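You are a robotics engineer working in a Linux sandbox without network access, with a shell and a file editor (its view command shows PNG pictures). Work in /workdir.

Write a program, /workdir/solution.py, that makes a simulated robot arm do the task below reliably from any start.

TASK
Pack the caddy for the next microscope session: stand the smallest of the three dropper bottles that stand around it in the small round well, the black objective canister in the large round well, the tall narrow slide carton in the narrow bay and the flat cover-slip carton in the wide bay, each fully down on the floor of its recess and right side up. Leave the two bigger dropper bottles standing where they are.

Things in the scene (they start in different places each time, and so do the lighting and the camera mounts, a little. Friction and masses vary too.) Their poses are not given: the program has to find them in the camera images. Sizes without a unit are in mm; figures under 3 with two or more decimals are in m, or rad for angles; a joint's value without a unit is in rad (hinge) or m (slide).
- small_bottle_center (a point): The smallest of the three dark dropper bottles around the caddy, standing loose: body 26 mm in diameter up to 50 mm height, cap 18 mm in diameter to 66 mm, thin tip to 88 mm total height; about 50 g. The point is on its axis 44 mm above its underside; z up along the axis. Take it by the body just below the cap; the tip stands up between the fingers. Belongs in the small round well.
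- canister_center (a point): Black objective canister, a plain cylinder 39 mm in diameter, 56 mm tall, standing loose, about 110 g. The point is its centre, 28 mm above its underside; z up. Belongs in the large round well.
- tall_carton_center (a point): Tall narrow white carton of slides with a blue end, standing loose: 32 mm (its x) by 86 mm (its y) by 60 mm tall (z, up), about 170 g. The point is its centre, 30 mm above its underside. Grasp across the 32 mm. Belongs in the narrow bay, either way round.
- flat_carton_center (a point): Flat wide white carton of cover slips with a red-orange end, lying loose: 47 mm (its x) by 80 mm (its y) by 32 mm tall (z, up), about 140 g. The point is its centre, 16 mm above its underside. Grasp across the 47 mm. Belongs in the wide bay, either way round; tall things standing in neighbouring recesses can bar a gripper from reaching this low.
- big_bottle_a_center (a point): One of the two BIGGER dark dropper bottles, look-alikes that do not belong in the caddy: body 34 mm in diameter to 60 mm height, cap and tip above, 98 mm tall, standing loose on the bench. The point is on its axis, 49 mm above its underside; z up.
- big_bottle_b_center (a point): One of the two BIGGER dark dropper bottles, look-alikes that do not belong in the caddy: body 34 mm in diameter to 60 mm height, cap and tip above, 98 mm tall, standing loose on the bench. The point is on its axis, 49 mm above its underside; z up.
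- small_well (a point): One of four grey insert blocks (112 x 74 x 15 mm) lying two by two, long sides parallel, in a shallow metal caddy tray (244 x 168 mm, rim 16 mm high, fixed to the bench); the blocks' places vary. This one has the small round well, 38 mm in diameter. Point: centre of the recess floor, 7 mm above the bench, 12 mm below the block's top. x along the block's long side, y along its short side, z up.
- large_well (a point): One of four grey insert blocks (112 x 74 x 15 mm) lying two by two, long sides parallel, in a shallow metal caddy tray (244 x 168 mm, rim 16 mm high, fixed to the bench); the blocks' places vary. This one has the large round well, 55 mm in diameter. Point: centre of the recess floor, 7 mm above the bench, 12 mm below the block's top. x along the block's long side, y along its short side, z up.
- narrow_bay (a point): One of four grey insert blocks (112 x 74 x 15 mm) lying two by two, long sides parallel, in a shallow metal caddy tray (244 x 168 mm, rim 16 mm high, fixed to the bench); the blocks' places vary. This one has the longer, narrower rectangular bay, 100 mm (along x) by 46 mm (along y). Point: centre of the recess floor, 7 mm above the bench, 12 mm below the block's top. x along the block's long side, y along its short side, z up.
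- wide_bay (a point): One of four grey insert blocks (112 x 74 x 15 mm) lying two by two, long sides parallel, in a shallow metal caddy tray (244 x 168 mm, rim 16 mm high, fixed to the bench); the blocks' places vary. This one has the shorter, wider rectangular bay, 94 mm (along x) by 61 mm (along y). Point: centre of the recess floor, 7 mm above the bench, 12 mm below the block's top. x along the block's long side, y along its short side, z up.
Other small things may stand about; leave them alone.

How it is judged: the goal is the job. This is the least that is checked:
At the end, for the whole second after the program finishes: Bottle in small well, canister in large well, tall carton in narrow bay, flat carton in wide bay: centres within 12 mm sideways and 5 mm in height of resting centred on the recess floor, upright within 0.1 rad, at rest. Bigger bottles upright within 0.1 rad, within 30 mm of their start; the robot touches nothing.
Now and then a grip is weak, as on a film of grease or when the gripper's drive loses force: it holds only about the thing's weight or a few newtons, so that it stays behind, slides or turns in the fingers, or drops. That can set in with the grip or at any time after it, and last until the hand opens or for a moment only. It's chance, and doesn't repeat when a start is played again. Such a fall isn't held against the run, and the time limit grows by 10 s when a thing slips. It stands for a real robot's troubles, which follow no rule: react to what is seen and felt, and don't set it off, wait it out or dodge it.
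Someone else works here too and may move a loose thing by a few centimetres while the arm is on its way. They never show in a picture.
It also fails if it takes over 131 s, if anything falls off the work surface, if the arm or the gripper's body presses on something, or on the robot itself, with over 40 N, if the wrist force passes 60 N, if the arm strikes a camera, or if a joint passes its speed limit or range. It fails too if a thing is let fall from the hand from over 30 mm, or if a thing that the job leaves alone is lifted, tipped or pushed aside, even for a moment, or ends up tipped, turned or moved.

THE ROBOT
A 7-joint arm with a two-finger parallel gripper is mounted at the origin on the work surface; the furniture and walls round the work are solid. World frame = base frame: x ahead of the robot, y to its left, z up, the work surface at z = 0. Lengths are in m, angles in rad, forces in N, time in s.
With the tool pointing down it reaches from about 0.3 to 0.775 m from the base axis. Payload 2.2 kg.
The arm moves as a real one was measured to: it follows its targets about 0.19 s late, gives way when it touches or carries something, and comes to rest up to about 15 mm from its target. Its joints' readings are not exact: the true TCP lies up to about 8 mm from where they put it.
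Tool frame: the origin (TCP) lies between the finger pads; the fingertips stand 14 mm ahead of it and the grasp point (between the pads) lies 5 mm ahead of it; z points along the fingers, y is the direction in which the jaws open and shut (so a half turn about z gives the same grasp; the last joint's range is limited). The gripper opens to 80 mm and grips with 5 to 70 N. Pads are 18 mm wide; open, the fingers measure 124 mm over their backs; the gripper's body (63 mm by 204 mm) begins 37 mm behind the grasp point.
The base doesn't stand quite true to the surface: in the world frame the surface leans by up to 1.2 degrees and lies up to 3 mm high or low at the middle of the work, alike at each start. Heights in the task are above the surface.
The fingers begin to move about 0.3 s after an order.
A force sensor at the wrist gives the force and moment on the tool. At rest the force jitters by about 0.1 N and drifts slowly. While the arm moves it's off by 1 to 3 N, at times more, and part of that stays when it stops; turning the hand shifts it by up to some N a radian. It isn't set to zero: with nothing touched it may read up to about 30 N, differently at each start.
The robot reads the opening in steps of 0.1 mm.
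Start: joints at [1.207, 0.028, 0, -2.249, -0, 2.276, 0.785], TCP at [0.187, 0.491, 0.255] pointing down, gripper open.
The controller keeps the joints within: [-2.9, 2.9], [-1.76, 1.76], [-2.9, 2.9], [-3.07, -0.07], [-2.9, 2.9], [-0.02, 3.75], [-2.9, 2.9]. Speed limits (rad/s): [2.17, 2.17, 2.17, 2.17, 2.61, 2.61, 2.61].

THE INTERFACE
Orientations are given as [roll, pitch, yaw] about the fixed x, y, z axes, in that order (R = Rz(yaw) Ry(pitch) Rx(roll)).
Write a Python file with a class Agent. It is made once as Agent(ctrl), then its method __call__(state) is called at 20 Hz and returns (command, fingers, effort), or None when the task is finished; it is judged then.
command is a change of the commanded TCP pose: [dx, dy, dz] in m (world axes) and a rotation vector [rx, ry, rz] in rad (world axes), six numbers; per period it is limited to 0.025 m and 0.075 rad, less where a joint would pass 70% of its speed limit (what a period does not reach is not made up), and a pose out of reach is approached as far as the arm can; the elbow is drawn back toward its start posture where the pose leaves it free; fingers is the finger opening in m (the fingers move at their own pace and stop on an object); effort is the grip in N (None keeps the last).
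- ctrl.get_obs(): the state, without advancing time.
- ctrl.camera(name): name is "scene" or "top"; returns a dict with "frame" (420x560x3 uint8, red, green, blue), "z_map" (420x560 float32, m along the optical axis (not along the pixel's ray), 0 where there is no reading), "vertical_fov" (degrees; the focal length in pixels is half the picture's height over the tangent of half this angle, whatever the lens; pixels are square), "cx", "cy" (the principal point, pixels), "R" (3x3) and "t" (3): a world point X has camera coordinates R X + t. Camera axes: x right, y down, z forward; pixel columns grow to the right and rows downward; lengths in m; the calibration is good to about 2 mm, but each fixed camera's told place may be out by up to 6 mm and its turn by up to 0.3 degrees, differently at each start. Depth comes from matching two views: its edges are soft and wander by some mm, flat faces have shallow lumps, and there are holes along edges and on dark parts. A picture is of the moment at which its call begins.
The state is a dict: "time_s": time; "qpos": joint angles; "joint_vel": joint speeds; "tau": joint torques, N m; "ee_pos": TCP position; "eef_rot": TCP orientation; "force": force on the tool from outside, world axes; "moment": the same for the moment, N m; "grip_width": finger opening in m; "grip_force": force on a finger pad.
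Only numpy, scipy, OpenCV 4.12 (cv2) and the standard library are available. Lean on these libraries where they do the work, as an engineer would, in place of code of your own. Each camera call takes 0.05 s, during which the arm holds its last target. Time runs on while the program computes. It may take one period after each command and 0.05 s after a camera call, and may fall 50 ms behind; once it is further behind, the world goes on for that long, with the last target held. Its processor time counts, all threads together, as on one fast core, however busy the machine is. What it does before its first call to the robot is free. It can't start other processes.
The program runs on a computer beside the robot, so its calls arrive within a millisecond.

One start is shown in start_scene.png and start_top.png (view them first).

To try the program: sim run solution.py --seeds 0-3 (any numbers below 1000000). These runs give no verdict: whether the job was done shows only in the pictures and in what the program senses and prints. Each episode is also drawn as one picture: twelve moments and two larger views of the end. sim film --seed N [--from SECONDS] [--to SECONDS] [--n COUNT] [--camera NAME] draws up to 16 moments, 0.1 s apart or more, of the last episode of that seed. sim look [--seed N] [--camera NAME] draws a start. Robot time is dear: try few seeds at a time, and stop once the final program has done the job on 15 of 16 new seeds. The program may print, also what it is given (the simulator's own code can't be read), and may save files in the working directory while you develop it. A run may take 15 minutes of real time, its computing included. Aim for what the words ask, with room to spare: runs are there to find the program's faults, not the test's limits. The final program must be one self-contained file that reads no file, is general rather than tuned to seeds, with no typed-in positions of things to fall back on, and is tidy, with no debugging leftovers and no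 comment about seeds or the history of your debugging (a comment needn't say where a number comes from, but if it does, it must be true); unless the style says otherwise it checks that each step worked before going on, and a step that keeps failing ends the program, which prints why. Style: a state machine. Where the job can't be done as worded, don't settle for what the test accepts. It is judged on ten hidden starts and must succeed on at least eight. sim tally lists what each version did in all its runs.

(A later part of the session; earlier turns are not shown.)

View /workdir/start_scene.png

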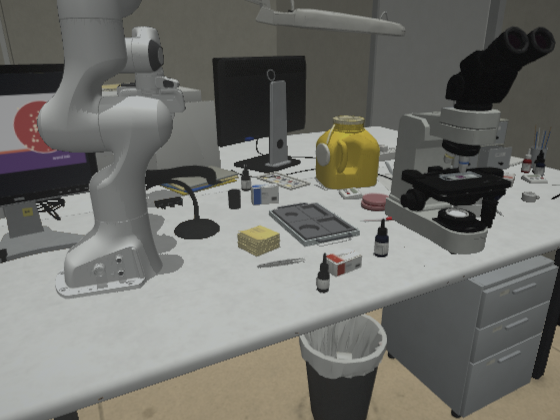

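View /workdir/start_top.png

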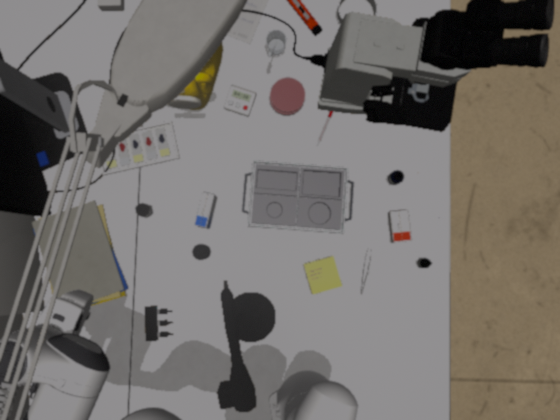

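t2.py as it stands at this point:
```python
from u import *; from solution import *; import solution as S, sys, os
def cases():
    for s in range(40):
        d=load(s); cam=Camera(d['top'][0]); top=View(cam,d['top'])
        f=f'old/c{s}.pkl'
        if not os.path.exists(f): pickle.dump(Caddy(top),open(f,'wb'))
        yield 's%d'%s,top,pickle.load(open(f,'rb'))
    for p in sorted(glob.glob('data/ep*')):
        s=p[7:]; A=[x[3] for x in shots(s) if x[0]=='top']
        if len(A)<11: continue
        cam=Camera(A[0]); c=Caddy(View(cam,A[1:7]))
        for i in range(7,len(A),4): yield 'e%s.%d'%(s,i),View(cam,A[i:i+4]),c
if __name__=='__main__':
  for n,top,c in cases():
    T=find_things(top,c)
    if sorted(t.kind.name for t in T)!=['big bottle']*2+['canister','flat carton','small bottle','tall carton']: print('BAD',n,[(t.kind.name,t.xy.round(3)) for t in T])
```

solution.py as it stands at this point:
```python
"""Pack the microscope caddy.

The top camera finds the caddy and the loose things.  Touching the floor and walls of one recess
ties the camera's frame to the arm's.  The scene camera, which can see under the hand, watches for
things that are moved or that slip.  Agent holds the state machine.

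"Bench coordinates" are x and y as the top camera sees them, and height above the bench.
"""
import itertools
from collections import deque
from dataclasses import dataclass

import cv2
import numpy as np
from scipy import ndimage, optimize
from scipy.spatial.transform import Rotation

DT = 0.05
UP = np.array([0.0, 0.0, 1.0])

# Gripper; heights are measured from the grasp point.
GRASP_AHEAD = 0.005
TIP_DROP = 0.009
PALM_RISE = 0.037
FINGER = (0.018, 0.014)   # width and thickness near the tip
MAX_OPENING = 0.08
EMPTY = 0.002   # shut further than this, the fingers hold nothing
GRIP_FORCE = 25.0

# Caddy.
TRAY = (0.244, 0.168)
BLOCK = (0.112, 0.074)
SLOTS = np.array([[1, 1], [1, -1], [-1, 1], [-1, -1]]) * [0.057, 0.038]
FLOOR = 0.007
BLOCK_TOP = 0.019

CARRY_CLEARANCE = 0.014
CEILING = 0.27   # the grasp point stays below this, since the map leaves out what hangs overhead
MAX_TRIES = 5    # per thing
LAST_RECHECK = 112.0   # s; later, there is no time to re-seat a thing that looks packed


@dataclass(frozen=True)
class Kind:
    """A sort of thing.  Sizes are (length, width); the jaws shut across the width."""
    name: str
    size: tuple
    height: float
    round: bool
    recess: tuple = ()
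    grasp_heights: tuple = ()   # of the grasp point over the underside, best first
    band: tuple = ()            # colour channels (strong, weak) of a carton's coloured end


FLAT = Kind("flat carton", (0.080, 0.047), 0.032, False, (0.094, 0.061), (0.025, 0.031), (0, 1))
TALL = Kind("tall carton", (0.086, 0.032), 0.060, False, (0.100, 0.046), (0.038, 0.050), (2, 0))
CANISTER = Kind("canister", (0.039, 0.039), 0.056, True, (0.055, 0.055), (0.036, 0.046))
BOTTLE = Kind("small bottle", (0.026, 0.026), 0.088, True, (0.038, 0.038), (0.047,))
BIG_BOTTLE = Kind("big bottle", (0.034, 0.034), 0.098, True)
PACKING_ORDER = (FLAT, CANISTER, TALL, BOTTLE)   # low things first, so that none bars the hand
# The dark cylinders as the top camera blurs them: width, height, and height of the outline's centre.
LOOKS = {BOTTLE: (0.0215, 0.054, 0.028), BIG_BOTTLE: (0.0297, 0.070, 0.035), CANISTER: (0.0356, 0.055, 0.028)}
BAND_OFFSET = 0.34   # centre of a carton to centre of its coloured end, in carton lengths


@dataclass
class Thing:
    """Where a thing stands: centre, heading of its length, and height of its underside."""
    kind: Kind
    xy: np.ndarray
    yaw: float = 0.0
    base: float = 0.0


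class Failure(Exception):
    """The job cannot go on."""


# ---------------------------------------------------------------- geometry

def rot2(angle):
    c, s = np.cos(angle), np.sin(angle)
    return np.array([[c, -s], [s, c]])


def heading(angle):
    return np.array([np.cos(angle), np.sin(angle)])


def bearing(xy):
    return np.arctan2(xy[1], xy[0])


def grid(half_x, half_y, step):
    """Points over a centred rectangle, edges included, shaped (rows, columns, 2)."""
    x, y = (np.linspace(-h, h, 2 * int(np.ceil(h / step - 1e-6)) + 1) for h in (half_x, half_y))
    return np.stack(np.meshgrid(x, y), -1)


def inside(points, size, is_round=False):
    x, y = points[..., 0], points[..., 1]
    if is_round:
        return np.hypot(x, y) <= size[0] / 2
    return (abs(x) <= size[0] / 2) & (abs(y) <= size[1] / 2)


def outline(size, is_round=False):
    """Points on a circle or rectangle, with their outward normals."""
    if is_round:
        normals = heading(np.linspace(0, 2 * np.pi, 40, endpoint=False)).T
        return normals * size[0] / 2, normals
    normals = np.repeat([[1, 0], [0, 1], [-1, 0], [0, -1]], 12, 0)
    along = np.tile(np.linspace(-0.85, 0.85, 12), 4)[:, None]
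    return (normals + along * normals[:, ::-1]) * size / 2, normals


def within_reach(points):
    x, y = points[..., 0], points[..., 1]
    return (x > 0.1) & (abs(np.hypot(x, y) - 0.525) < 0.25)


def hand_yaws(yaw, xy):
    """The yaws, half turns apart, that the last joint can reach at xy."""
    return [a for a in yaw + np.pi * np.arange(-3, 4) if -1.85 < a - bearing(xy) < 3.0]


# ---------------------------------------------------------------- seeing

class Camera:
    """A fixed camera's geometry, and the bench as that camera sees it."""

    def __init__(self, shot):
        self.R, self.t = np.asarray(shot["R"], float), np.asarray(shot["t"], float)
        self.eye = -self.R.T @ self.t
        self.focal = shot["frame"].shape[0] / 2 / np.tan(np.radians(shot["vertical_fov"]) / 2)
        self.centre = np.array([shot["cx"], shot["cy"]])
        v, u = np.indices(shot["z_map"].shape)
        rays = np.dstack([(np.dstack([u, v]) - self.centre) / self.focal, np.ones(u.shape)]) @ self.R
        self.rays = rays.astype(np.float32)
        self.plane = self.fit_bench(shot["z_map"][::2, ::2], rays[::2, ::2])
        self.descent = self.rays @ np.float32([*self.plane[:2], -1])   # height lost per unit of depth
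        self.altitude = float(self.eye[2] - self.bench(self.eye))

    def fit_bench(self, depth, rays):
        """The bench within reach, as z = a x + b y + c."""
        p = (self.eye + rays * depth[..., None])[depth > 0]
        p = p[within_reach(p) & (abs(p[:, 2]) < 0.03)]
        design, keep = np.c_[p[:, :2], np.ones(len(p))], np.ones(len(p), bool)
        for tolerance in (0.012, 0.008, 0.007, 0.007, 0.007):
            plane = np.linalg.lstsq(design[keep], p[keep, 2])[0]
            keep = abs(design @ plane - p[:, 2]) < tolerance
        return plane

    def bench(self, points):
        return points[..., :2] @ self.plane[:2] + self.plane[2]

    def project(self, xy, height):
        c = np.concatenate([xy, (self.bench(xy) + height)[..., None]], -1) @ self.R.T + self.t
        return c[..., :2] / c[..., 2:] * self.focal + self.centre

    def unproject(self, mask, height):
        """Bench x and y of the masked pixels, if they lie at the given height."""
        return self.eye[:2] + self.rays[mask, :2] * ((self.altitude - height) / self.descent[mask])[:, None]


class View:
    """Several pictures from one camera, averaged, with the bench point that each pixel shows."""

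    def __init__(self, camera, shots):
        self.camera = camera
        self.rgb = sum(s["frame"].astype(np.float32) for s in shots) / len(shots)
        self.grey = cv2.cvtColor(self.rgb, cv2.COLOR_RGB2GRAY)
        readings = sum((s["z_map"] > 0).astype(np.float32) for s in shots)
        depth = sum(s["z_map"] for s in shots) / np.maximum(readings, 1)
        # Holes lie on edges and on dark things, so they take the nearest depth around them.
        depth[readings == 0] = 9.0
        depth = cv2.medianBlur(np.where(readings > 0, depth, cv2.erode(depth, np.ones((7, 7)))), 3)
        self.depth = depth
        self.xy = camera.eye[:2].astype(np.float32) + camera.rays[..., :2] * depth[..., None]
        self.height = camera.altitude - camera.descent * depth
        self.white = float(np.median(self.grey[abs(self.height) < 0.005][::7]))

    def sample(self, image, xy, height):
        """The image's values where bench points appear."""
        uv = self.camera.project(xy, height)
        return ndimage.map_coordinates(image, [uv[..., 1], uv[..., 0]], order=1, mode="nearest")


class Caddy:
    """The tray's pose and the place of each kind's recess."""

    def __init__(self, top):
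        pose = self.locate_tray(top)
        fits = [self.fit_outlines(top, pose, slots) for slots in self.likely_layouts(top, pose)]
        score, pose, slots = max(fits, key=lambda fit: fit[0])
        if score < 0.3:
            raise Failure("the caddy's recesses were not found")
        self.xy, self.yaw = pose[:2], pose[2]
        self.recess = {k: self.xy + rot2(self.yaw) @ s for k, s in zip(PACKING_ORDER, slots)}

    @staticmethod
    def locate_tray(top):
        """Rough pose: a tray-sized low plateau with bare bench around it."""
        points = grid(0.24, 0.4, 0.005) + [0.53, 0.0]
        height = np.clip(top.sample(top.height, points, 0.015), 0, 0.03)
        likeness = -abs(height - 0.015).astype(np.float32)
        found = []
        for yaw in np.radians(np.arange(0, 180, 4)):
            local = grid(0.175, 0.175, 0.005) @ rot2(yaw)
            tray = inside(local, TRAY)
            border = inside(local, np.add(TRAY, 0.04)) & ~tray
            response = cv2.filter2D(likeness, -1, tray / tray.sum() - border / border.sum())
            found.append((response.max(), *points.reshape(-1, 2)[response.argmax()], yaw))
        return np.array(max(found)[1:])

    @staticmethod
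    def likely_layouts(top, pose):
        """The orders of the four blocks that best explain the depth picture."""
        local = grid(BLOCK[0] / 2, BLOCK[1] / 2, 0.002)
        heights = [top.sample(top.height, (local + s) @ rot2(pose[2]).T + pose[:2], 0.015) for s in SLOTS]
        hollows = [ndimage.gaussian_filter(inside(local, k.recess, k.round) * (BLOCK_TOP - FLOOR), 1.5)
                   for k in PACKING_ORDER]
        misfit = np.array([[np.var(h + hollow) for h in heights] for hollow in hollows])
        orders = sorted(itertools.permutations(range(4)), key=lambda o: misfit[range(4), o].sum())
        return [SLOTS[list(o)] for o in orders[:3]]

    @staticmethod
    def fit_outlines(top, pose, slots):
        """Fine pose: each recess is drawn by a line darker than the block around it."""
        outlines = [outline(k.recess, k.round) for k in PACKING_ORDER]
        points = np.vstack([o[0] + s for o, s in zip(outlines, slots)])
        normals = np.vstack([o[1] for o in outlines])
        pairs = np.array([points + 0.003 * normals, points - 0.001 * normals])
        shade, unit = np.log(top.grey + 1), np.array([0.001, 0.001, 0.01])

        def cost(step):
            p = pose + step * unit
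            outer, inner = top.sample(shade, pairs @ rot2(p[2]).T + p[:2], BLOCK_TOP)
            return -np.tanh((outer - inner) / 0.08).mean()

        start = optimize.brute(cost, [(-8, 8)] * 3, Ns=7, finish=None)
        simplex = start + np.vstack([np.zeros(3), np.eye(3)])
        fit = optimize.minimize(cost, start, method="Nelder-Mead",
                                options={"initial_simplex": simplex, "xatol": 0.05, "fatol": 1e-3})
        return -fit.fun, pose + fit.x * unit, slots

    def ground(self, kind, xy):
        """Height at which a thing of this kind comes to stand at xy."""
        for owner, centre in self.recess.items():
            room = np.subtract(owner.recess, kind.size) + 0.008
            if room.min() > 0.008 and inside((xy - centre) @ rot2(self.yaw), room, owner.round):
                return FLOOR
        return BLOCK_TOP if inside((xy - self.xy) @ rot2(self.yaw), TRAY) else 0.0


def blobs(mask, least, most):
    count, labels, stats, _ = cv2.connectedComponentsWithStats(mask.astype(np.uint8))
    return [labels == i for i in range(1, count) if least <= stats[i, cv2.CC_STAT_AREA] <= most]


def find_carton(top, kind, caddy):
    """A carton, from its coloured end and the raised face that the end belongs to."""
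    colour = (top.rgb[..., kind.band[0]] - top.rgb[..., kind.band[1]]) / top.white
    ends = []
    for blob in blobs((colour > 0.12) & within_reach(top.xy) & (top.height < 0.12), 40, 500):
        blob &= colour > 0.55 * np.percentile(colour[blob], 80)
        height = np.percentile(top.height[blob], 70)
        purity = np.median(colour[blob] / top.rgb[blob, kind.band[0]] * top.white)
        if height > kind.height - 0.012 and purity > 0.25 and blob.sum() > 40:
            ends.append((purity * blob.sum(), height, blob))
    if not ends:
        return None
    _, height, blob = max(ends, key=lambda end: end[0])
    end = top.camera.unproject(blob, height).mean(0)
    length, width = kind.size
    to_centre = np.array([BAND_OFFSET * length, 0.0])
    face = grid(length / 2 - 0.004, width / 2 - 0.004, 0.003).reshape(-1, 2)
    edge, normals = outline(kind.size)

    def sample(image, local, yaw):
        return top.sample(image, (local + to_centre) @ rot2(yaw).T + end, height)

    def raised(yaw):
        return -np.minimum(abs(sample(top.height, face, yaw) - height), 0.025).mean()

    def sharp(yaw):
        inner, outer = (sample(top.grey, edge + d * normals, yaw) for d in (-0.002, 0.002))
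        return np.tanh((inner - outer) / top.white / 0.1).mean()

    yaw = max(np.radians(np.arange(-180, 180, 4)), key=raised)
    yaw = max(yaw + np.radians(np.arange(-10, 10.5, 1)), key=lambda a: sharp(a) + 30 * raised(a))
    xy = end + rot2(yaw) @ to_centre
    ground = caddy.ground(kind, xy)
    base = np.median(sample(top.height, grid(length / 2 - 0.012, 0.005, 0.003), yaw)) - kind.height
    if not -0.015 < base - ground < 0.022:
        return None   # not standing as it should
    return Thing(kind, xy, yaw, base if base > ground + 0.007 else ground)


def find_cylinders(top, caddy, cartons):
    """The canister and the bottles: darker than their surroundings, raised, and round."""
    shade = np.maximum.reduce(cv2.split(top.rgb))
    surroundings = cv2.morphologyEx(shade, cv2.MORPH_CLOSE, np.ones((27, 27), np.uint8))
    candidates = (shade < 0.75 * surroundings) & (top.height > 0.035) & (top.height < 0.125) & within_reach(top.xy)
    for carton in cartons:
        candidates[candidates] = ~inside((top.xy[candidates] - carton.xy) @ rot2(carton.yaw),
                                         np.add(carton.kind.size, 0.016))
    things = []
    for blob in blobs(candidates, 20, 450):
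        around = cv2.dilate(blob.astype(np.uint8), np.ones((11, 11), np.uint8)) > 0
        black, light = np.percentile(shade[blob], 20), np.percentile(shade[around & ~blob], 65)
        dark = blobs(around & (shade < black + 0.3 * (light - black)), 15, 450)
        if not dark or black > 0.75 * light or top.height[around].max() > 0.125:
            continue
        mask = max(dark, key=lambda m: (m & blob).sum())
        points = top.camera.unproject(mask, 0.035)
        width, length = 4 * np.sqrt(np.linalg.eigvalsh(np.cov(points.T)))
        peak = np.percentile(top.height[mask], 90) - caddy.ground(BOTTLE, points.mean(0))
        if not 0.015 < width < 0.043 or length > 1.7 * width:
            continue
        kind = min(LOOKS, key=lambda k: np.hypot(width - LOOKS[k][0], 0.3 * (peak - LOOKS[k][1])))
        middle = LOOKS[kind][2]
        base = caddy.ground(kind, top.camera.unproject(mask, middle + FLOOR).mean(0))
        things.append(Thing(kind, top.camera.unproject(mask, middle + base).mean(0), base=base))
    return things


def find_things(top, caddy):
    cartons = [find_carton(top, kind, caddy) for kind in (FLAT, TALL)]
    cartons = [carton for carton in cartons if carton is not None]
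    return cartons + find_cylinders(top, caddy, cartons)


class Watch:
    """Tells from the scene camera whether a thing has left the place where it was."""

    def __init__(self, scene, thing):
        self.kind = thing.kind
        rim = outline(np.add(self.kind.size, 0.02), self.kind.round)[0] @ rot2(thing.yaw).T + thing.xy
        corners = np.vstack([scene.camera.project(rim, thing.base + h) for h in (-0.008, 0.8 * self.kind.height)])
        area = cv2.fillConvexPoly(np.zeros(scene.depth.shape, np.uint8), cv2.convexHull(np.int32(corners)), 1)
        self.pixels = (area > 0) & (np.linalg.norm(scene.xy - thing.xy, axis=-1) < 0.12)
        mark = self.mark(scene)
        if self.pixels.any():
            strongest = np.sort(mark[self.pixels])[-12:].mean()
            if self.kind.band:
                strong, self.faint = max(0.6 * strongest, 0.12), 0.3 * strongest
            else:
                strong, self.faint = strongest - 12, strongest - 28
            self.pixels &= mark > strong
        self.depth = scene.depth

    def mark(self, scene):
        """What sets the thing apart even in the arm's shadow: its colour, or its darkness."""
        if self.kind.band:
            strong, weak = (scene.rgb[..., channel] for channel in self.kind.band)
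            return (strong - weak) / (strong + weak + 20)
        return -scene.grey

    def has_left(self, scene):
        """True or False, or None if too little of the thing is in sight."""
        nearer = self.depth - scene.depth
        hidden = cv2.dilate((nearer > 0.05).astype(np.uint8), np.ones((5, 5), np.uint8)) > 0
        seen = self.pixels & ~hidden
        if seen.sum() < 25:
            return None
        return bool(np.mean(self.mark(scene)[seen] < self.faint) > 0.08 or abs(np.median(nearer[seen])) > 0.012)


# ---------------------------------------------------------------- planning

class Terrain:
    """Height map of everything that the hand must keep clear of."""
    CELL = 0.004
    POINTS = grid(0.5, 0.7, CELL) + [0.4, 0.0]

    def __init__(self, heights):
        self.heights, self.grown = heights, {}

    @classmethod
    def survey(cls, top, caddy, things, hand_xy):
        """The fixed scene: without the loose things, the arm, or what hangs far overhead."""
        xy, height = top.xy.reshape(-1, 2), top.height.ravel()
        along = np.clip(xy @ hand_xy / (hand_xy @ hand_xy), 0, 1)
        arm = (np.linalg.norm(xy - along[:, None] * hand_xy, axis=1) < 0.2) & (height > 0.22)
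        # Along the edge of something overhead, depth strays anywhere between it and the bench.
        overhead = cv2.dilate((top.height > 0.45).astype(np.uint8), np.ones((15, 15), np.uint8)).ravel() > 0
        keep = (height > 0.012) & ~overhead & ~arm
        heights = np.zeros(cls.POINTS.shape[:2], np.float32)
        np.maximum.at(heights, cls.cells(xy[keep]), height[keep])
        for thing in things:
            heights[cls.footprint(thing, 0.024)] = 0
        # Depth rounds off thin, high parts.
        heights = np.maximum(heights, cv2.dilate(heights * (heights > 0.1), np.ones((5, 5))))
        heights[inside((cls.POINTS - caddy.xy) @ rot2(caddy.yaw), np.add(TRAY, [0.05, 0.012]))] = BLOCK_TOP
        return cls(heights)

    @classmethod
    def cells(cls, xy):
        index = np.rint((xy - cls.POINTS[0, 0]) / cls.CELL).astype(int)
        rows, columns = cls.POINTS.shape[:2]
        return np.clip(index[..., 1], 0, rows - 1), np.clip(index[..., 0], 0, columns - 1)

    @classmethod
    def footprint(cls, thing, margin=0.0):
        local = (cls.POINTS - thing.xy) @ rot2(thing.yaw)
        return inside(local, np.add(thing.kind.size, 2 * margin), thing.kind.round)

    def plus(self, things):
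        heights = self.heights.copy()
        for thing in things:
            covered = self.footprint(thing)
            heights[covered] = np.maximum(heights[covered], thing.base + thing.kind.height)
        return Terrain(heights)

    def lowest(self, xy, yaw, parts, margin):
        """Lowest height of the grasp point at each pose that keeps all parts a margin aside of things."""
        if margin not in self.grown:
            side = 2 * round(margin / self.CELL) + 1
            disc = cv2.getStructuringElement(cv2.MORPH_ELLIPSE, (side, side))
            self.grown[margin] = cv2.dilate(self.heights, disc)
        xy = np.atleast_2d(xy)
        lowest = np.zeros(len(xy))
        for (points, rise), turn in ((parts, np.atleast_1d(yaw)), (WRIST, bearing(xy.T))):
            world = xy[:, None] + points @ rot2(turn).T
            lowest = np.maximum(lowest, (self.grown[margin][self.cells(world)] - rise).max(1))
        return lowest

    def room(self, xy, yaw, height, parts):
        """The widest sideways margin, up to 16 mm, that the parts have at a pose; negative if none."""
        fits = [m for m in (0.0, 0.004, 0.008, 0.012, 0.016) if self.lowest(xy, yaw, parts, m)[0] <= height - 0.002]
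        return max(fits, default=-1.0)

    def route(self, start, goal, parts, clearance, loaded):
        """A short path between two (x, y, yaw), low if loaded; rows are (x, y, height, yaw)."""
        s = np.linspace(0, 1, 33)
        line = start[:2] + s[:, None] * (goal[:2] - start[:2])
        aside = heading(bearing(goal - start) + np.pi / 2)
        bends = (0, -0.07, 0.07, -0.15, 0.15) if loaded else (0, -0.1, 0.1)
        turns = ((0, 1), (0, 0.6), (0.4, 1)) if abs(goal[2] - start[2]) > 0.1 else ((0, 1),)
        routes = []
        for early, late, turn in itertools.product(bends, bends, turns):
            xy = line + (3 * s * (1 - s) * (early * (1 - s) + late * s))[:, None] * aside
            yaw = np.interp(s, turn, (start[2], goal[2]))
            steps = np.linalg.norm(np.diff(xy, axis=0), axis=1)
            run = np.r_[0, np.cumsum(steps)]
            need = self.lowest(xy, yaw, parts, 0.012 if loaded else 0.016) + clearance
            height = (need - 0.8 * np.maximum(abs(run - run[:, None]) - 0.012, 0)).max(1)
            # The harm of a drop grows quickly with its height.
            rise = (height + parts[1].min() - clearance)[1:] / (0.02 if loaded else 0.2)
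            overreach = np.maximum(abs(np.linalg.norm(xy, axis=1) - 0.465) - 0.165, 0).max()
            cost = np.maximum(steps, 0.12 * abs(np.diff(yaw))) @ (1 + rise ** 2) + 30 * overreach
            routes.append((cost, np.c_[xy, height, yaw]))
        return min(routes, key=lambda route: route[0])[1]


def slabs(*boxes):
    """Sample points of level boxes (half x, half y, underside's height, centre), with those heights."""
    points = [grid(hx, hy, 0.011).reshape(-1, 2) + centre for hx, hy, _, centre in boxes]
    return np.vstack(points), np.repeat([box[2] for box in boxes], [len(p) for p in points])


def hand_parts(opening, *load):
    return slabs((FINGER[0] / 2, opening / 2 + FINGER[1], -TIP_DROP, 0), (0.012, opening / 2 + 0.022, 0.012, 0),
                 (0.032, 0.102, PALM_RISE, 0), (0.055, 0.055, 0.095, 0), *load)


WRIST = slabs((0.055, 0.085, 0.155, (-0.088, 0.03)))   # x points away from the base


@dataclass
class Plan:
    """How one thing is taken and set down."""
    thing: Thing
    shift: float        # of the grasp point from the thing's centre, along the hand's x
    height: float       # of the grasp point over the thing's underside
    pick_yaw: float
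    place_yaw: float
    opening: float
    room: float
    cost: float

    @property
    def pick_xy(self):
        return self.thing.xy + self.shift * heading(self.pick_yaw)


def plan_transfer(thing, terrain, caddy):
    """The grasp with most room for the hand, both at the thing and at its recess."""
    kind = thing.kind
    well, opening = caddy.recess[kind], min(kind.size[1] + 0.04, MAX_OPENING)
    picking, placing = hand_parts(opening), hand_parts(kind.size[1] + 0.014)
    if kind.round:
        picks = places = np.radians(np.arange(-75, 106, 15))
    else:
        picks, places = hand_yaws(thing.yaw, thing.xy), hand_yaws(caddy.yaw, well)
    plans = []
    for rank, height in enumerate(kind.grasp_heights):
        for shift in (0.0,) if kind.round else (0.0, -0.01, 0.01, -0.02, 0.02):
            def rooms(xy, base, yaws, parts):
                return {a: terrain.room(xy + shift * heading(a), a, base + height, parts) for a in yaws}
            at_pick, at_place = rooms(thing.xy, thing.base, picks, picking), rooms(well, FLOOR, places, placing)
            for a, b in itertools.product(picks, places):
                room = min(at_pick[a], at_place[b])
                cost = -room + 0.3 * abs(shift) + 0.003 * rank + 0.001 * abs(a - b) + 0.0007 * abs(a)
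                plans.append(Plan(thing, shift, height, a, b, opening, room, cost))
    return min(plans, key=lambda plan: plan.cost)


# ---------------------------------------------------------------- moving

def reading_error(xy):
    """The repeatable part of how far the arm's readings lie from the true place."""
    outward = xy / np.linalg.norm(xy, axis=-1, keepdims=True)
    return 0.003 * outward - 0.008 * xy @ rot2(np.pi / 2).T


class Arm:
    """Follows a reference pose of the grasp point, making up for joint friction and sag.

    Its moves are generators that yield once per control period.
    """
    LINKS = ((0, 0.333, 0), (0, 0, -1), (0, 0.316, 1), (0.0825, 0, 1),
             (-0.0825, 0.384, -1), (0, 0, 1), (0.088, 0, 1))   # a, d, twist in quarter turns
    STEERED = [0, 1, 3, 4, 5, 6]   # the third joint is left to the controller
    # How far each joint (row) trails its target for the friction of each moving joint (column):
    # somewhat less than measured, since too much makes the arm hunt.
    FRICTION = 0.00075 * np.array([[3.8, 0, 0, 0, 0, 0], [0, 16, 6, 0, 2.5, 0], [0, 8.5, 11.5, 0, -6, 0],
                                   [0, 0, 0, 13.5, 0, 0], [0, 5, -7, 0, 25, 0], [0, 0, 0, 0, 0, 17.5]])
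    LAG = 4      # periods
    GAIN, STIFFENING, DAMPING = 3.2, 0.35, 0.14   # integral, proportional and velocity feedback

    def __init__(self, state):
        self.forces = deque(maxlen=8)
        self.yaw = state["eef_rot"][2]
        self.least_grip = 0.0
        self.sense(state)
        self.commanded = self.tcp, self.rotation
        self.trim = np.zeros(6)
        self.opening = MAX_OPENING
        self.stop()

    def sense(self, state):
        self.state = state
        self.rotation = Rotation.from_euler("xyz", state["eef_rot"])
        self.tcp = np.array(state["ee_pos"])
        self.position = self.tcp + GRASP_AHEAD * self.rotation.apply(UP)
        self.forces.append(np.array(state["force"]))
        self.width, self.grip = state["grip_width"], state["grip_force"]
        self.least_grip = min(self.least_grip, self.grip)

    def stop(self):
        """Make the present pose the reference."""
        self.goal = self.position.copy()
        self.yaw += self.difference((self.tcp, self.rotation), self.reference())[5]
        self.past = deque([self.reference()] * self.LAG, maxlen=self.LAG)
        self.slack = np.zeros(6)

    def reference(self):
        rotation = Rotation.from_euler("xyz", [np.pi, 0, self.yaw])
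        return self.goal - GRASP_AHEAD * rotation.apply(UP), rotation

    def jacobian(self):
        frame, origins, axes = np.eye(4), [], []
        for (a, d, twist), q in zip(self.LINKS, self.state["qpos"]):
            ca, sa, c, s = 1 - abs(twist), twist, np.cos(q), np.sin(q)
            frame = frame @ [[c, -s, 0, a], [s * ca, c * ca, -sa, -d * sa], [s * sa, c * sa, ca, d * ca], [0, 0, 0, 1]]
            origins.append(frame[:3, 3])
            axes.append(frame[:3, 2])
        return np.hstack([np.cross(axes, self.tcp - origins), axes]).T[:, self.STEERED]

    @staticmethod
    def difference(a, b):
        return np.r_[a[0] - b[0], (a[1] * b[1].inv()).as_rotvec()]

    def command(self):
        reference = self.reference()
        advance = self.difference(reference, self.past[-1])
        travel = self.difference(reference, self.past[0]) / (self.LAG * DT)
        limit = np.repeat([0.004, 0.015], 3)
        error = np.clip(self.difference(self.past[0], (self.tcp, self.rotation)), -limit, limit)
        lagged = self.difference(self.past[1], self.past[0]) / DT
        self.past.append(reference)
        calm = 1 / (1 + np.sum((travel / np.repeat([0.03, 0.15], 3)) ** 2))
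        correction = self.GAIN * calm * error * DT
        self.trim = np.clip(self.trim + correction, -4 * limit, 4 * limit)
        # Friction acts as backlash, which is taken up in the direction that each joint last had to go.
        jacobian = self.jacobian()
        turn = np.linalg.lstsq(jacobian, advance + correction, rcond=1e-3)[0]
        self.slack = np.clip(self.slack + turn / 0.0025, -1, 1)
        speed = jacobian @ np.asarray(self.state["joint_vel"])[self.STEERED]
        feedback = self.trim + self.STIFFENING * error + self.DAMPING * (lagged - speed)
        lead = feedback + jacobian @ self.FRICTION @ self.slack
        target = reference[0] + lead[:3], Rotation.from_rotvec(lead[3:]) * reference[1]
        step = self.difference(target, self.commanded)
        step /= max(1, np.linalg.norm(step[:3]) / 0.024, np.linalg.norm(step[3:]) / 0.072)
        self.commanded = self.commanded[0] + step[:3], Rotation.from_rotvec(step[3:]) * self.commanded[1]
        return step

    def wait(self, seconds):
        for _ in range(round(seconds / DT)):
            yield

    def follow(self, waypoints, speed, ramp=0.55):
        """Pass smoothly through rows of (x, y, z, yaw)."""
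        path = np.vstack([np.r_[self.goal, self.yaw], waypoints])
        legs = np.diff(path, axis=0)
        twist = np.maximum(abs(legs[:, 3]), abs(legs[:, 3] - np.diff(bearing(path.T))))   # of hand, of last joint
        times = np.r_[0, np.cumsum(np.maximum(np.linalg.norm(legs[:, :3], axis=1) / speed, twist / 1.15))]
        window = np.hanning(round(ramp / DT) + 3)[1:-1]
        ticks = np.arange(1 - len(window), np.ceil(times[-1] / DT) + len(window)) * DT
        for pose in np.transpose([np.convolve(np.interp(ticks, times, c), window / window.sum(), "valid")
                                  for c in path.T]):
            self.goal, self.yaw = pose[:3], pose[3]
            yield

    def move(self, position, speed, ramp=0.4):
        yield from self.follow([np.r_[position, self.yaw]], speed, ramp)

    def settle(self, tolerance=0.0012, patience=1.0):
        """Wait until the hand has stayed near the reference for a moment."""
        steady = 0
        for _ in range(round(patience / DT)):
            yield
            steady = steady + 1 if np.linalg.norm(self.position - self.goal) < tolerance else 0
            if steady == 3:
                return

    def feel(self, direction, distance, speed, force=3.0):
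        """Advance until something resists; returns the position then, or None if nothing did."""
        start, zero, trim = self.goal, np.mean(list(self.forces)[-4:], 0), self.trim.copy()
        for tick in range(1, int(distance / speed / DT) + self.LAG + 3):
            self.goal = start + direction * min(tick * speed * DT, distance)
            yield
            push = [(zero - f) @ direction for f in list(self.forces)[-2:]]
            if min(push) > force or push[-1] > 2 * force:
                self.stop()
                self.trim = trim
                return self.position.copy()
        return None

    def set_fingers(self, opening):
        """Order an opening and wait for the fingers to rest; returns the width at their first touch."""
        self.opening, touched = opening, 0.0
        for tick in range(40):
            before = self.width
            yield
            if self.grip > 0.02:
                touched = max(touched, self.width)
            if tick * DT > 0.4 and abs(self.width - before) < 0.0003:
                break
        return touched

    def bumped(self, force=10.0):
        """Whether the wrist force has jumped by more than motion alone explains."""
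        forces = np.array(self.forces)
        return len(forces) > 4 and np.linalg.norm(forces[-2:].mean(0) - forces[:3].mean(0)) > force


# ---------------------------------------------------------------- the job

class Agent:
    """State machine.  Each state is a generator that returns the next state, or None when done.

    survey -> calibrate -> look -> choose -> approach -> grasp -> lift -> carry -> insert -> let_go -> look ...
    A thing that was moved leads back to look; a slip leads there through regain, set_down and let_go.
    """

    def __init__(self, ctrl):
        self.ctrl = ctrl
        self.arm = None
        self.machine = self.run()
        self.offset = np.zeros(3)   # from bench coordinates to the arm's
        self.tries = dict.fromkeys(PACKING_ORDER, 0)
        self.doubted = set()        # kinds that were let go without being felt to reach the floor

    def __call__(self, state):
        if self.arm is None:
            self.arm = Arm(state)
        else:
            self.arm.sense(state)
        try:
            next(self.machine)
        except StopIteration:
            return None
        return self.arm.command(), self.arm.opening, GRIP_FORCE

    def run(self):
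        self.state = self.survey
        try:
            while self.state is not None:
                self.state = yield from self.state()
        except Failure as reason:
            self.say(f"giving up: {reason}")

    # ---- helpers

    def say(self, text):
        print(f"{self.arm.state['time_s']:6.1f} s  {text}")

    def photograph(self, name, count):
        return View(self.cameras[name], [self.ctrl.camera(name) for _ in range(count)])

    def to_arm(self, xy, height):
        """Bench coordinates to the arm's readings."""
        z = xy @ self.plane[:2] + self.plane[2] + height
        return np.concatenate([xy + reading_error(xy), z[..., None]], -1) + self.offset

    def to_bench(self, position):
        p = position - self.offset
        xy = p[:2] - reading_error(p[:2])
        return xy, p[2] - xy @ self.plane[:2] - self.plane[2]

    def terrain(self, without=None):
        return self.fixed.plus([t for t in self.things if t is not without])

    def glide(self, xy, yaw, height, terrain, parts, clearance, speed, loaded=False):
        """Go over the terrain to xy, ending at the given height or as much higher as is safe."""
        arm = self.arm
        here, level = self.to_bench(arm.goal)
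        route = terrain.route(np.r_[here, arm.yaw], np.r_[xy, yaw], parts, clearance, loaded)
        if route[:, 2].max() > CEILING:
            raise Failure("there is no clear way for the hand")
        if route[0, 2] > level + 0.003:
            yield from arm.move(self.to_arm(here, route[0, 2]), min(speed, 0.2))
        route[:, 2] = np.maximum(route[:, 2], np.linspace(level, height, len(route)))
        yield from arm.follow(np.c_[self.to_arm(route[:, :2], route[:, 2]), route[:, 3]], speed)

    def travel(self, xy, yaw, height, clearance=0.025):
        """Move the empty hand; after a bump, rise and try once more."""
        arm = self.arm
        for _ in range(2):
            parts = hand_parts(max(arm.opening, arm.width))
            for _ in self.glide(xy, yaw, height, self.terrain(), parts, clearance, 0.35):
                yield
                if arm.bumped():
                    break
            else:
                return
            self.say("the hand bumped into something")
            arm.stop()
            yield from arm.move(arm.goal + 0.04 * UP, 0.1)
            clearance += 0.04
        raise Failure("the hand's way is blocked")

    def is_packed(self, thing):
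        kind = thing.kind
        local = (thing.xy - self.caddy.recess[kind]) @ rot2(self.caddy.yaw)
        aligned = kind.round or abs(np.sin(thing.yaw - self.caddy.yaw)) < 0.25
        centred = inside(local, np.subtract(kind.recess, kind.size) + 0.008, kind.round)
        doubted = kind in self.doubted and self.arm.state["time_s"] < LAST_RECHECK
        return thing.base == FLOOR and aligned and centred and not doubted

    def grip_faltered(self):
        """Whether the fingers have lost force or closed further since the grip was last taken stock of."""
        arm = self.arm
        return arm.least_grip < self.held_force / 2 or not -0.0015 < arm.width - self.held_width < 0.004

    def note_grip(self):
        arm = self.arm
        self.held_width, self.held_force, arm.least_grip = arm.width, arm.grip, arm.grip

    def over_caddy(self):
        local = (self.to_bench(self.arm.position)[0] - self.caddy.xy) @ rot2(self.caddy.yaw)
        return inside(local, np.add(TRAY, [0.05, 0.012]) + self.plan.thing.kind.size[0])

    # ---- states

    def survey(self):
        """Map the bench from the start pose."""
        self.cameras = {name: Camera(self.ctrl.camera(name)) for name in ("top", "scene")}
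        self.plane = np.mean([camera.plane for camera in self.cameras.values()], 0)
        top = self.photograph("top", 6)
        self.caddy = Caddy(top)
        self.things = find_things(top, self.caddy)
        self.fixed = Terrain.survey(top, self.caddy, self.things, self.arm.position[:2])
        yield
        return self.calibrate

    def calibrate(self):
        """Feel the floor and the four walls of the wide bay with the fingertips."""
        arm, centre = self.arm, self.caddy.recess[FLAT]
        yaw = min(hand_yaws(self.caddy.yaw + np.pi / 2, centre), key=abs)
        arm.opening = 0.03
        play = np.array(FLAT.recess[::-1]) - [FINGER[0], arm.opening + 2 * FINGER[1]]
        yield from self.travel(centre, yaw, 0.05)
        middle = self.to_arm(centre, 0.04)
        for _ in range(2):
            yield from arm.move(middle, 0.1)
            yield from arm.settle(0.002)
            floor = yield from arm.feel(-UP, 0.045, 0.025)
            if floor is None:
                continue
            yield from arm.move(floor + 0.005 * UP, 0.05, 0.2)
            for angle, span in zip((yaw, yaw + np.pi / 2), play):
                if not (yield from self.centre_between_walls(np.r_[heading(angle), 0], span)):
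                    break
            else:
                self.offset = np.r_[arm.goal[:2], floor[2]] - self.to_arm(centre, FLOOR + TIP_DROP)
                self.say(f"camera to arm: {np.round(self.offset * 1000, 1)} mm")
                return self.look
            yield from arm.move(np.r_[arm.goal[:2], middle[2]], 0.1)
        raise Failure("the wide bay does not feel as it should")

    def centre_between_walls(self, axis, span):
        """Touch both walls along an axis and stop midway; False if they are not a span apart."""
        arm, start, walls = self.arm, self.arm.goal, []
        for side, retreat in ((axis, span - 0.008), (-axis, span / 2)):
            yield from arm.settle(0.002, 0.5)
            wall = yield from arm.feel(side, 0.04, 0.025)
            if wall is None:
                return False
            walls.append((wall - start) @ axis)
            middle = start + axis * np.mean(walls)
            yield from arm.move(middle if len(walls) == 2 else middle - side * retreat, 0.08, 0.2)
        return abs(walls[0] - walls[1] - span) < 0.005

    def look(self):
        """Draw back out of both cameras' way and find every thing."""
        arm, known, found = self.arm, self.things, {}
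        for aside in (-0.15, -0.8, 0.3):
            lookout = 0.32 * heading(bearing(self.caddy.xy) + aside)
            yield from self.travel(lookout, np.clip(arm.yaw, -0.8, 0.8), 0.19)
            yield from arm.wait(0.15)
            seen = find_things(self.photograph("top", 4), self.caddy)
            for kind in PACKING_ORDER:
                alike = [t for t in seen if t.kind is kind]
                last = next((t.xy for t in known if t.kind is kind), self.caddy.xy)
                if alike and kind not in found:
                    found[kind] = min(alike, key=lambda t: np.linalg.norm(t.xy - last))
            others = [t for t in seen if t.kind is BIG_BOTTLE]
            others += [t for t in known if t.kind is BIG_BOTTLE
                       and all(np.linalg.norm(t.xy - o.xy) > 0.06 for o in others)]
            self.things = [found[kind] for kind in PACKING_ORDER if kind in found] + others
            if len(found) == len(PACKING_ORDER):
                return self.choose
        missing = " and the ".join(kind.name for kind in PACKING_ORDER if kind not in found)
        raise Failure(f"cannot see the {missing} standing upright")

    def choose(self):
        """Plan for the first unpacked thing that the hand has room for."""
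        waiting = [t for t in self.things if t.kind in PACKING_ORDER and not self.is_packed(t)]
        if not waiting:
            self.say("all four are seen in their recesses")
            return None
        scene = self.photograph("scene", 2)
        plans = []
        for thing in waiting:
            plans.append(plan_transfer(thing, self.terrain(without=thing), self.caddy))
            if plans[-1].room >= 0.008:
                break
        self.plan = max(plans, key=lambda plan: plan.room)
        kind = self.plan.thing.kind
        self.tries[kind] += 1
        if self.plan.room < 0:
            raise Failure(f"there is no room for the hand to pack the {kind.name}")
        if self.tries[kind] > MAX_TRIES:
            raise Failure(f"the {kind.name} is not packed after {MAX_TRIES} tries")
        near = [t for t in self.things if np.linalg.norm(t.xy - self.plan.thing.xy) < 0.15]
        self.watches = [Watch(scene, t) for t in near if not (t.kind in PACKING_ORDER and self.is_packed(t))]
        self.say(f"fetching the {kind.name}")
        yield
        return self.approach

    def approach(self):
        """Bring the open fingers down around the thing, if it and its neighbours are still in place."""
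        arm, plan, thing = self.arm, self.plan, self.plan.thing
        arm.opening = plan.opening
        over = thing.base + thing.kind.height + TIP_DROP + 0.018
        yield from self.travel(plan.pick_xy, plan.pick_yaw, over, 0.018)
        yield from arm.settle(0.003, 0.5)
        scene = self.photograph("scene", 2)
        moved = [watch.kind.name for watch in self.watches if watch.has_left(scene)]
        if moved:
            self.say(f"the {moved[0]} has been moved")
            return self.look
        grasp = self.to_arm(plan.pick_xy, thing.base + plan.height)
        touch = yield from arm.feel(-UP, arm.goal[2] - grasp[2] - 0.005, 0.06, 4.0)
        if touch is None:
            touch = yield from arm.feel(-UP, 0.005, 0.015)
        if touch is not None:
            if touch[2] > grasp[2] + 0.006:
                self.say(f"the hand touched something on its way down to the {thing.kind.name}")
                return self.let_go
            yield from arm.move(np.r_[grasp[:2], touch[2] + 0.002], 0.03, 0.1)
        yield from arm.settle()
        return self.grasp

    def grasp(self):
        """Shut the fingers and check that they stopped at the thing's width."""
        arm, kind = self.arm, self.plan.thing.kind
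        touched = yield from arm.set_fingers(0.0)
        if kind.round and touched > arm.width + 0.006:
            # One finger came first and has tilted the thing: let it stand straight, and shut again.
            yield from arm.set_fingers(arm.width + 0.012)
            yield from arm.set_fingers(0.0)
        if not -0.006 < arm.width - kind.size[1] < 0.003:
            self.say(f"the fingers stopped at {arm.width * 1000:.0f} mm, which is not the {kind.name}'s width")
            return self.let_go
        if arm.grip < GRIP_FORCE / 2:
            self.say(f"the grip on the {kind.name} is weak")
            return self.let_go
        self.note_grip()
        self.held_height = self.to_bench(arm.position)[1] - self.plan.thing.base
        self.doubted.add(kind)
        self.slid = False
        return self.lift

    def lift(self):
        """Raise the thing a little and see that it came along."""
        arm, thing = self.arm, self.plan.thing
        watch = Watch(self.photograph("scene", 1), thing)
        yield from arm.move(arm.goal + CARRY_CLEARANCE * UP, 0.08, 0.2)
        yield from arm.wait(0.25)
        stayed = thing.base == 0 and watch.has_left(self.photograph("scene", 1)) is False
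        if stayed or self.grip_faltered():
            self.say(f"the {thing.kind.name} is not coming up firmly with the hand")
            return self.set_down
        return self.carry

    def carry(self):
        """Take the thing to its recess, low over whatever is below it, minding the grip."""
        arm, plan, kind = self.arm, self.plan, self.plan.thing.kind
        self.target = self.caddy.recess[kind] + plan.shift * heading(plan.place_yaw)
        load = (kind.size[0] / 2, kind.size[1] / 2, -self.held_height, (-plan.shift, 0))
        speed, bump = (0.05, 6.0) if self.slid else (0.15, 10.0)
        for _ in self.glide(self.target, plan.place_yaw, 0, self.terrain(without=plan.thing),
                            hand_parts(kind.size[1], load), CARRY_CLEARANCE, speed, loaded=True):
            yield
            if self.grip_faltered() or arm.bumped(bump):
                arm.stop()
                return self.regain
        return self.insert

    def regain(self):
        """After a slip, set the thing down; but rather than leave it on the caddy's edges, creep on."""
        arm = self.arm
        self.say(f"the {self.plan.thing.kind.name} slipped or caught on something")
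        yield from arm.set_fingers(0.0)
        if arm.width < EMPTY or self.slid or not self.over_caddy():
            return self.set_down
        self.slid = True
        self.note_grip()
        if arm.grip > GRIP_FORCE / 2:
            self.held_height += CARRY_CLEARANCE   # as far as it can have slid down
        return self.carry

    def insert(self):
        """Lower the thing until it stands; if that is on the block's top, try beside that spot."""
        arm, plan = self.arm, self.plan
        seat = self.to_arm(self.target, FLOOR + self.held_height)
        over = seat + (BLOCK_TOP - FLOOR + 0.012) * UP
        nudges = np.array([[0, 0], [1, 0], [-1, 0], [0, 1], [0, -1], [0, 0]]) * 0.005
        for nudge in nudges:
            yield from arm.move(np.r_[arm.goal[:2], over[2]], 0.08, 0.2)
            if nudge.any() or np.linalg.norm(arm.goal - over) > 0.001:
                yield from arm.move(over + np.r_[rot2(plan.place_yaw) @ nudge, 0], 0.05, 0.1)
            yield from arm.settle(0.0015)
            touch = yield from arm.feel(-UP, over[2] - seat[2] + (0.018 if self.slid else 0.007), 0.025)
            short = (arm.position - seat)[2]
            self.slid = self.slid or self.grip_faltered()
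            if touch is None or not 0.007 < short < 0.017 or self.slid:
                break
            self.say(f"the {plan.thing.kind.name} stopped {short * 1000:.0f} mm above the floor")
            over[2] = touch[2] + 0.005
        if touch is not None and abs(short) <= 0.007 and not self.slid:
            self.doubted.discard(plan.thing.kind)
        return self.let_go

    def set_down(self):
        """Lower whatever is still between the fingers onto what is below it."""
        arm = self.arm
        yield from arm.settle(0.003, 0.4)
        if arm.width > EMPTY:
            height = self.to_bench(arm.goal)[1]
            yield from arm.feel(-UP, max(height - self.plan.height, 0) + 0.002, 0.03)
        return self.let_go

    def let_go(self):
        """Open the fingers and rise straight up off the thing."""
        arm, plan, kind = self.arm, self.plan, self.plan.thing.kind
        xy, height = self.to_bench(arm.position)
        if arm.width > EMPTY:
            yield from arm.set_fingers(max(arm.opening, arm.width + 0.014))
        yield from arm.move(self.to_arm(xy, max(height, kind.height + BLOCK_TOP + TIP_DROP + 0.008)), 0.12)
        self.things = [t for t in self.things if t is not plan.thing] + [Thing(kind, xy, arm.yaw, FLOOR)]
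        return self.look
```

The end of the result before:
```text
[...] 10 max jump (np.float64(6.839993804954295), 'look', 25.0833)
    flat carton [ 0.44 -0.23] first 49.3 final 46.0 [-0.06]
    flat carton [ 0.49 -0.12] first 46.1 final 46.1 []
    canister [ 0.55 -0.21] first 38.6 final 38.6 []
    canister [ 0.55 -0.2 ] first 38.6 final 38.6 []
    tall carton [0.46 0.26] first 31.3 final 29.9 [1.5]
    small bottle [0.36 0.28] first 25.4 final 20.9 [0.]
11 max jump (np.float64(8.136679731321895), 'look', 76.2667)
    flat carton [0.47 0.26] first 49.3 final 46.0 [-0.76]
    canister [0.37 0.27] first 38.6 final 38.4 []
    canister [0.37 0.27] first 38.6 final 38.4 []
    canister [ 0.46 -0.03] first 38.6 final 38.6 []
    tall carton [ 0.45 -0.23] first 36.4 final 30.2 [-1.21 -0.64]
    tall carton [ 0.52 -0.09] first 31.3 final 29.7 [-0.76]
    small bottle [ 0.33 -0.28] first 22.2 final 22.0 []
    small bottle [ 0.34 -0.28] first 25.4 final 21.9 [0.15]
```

```bash
cd /workdir; python3 - <<'E'
s=open('/workdir/solution.py').read()
def rep(a,b):
    global s
    assert a in s,a
    s=s.replace(a,b)
rep("(0.047,)","(0.044,)")
rep("twist / 1.15))]","twist / turn_rate))]")
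rep("        twist = np.maximum(","        turn_rate = min(8 * speed, 1.15)\n        twist = np.maximum(")
rep("def bumped(self, force=10.0):","def bumped(self, force):")
rep("if arm.bumped():","if arm.bumped(14.0):")
rep("        speed, bump = (0.05, 6.0) if self.slid else (0.15, 10.0)\n","        speed, bump = (0.05, 6.0) if self.slid else (kind.carry_speed, 12.0)\n")
rep("    band: tuple = ()            # colour channels (strong, weak) of a carton's coloured end\n","    band: tuple = ()            # colour channels (strong, weak) of a carton's coloured end\n    carry_speed: float = 0.15   # slow enough for it to stay standing after a low drop\n")
rep("(0.044,))","(0.044,), carry_speed=0.1)")
rep("        if not dark or black > 0.75 * light or top.height[around].max() > 0.125:\n","        if not dark or black > 0.75 * light:\n")
rep("        if not 0.015 < width < 0.043 or length > 1.7 * width:\n            continue\n","        if not 0.015 < width < 0.043 or length > 1.7 * width or top.height[mask].max() > 0.11:\n            continue\n")
rep("        middle = LOOKS[kind][2]\n","        _, standing, middle = LOOKS[kind]\n        if peak < standing - 0.012:\n            continue\n")
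rep("        self.kind = thing.kind\n","        self.thing, self.kind = thing, thing.kind\n")
rep('''        near = [t for t in self.things if np.linalg.norm(t.xy - self.plan.thing.xy) < 0.15]
        self.watches = [Watch(scene, t) for t in near if not (t.kind in PACKING_ORDER and self.is_packed(t))]
''','''        # A thing that seemed to have moved, and is found where it was, is not watched a second time.
        self.watches = [Watch(scene, t) for t in self.things
                        if t.base == 0 and np.linalg.norm(t.xy - self.plan.thing.xy) < 0.15
                        and not any(np.linalg.norm(t.xy - m.xy) < 0.004 for m in self.moved)]
''')
rep('''        moved = [watch.kind.name for watch in self.watches if watch.has_left(scene)]
        if moved:
            self.say(f"the {moved[0]} has been moved")
''','''        self.moved = [watch.thing for watch in self.watches if watch.has_left(scene)]
        if self.moved:
            self.say(f"the {self.moved[0].kind.name} has been moved")
''')
rep("        self.doubted = set() ","        self.moved = []             # things that had left their places at the last approach\n        self.doubted = set() ")
open('/workdir/solution.py','w').write(s)
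E
python3 t2.py
cat > t3.py <<'E'
from t2 import *; import collections
from multiprocessing import Pool
def one(s):
    d=load(s); cam=Camera(d['top'][0]); top=View(cam,d['top']); c=pickle.load(open(f'old/c{s}.pkl','rb')); T0=find_things(top,c); F=Terrain.survey(top,c,T0,np.array([.187,.491]))
    out=[]; rng=np.random.default_rng(s)
    for trial in range(4):
        T=[Thing(t.kind,t.xy.copy(),t.yaw) for t in T0]
        b=[t for t in T if t.kind is BOTTLE][0]
        if trial: b.xy+=.03*heading(trial*2.1+rng.uniform(0,2))
        note=[]
        for step in range(4):
            W=sorted([t for t in T if t.kind.recess and t.base==0],key=lambda t:PACKING_ORDER.index(t.kind)); P=[]
            for t in W:
                P.append(plan_transfer(t,F.plus([o for o in T if o is not t]),c))
                if P[-1].room>=.008: break
            p=max(P,key=lambda p:p.room); t=p.thing;k=t.kind; ter=F.plus([o for o in T if o is not t])
            r=ter.route(np.r_[p.pick_xy,p.pick_yaw],np.r_[c.recess[k]+p.shift*heading(p.place_yaw),p.place_yaw],hand_parts(k.size[1],(k.size[0]/2,k.size[1]/2,-p.height,(-p.shift,0))),.014,True)
            a=F.plus(T).route(np.r_[.32*heading(bearing(c.xy)-.15),0],np.r_[p.pick_xy,p.pick_yaw],hand_parts(p.opening),.018,False)
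            out.append((s,trial,k.name,p.room,p.shift,r[:,2].max()-p.height,a[:,2].max(),a[-1,2],*t.xy))
            t.xy=c.recess[k];t.yaw=c.yaw;t.base=FLOOR
    return out
R=sum(Pool(4).map(one,range(40)),[])
for r in R:
    if r[3]<.008 or r[5]>.085 or r[6]>.24: print(r[:3],np.round(r[3:],3))
for k in PACKING_ORDER: print(k.name,np.round(np.percentile([r[5] for r in R if r[2]==k.name],[10,50,75,90,100]),3),np.round(np.percentile([r[7] for r in R if r[2]==k.name],[50,90,100]),3))
E
OMP_NUM_THREADS=1 python3 t3.py
```

```text
BAD e10.31 [('flat carton', array([ 0.494, -0.038])), ('tall carton', array([0.507, 0.071])), ('canister', array([ 0.57 , -0.049])), ('big bottle', array([0.43 , 0.411])), ('big bottle', array([ 0.335, -0.279]))]
BAD e10.35 [('flat carton', array([ 0.494, -0.039])), ('tall carton', array([0.506, 0.071])), ('canister', array([ 0.57 , -0.049])), ('big bottle', array([0.43 , 0.411])), ('big bottle', array([ 0.335, -0.28 ]))]
BAD e10.39 [('flat carton', array([ 0.494, -0.038])), ('tall carton', array([0.506, 0.071])), ('canister', array([ 0.57 , -0.049])), ('big bottle', array([0.43 , 0.411])), ('big bottle', array([ 0.335, -0.279]))]
BAD e11.39 [('flat carton', array([0.467, 0.08 ])), ('tall carton', array([ 0.527, -0.045])), ('big bottle', array([ 0.543, -0.211])), ('canister', array([ 0.451, -0.033])), ('big bottle', array([0.423, 0.416]))]
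BAD e11.43 [('flat carton', array([0.467, 0.08 ])), ('tall carton', array([ 0.526, -0.045])), ('big bottle', array([ 0.543, -0.211])), ('canister', array([ 0.451, -0.033])), ('big bottle', array([0.423, 0.416]))]
BAD e11.47 [('flat carton', array([0.467, 0.08 ])), ('tall carton', array([ 0.526, -0.045])), ('big bottle', array([ 0.543, -0.211])), ('canister', array([ 0.451, -0.033])), ('big bottle', array([0.423, 0.416]))]
BAD e5.7 [('flat carton', array([0.464, 0.255])), ('tall carton', array([ 0.437, -0.222])), ('big bottle', array([ 0.554, -0.217])), ('big bottle', array([0.424, 0.413])), ('canister', array([0.353, 0.28 ])), ('small bottle', array([ 0.332, -0.274])), ('small bottle', array([0.216, 0.663]))]
multiprocessing.pool.RemoteTraceback: 
"""
Traceback (most recent call last):
  File "/workdir/t3.py", line 14, in one
    P.append(plan_transfer(t,F.plus([o for o in T if o is not t]),c))
             ~~~~~~~~~~~~~^^^^^^^^^^^^^^^^^^^^^^^^^^^^^^^^^^^^^^^^^^
  File "/workdir/solution.py", line 494, in plan_transfer
    well, opening = caddy.recess[kind], min(kind.size[1] + 0.04, MAX_OPENING)
                    ~~~~~~~~~~~~^^^^^^
KeyError: Kind(name='small bottle', size=(0.026, 0.026), height=0.088, round=True, recess=(0.038, 0.038), grasp_heights=(0.044,), band=(), carry_speed=0.1)
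"""

The above exception was the direct cause of the following exception:

Traceback (most recent call last):
  File "/workdir/t3.py", line 22, in <module>
    R=sum(Pool(4).map(one,range(40)),[])
          ~~~~~~~~~~~^^^^^^^^^^^^^^^
KeyError: Kind(name='small bottle', size=(0.026, 0.026), height=0.088, round=True, recess=(0.038, 0.038), grasp_heights=(0.044,), band=(), carry_speed=0.1)
```

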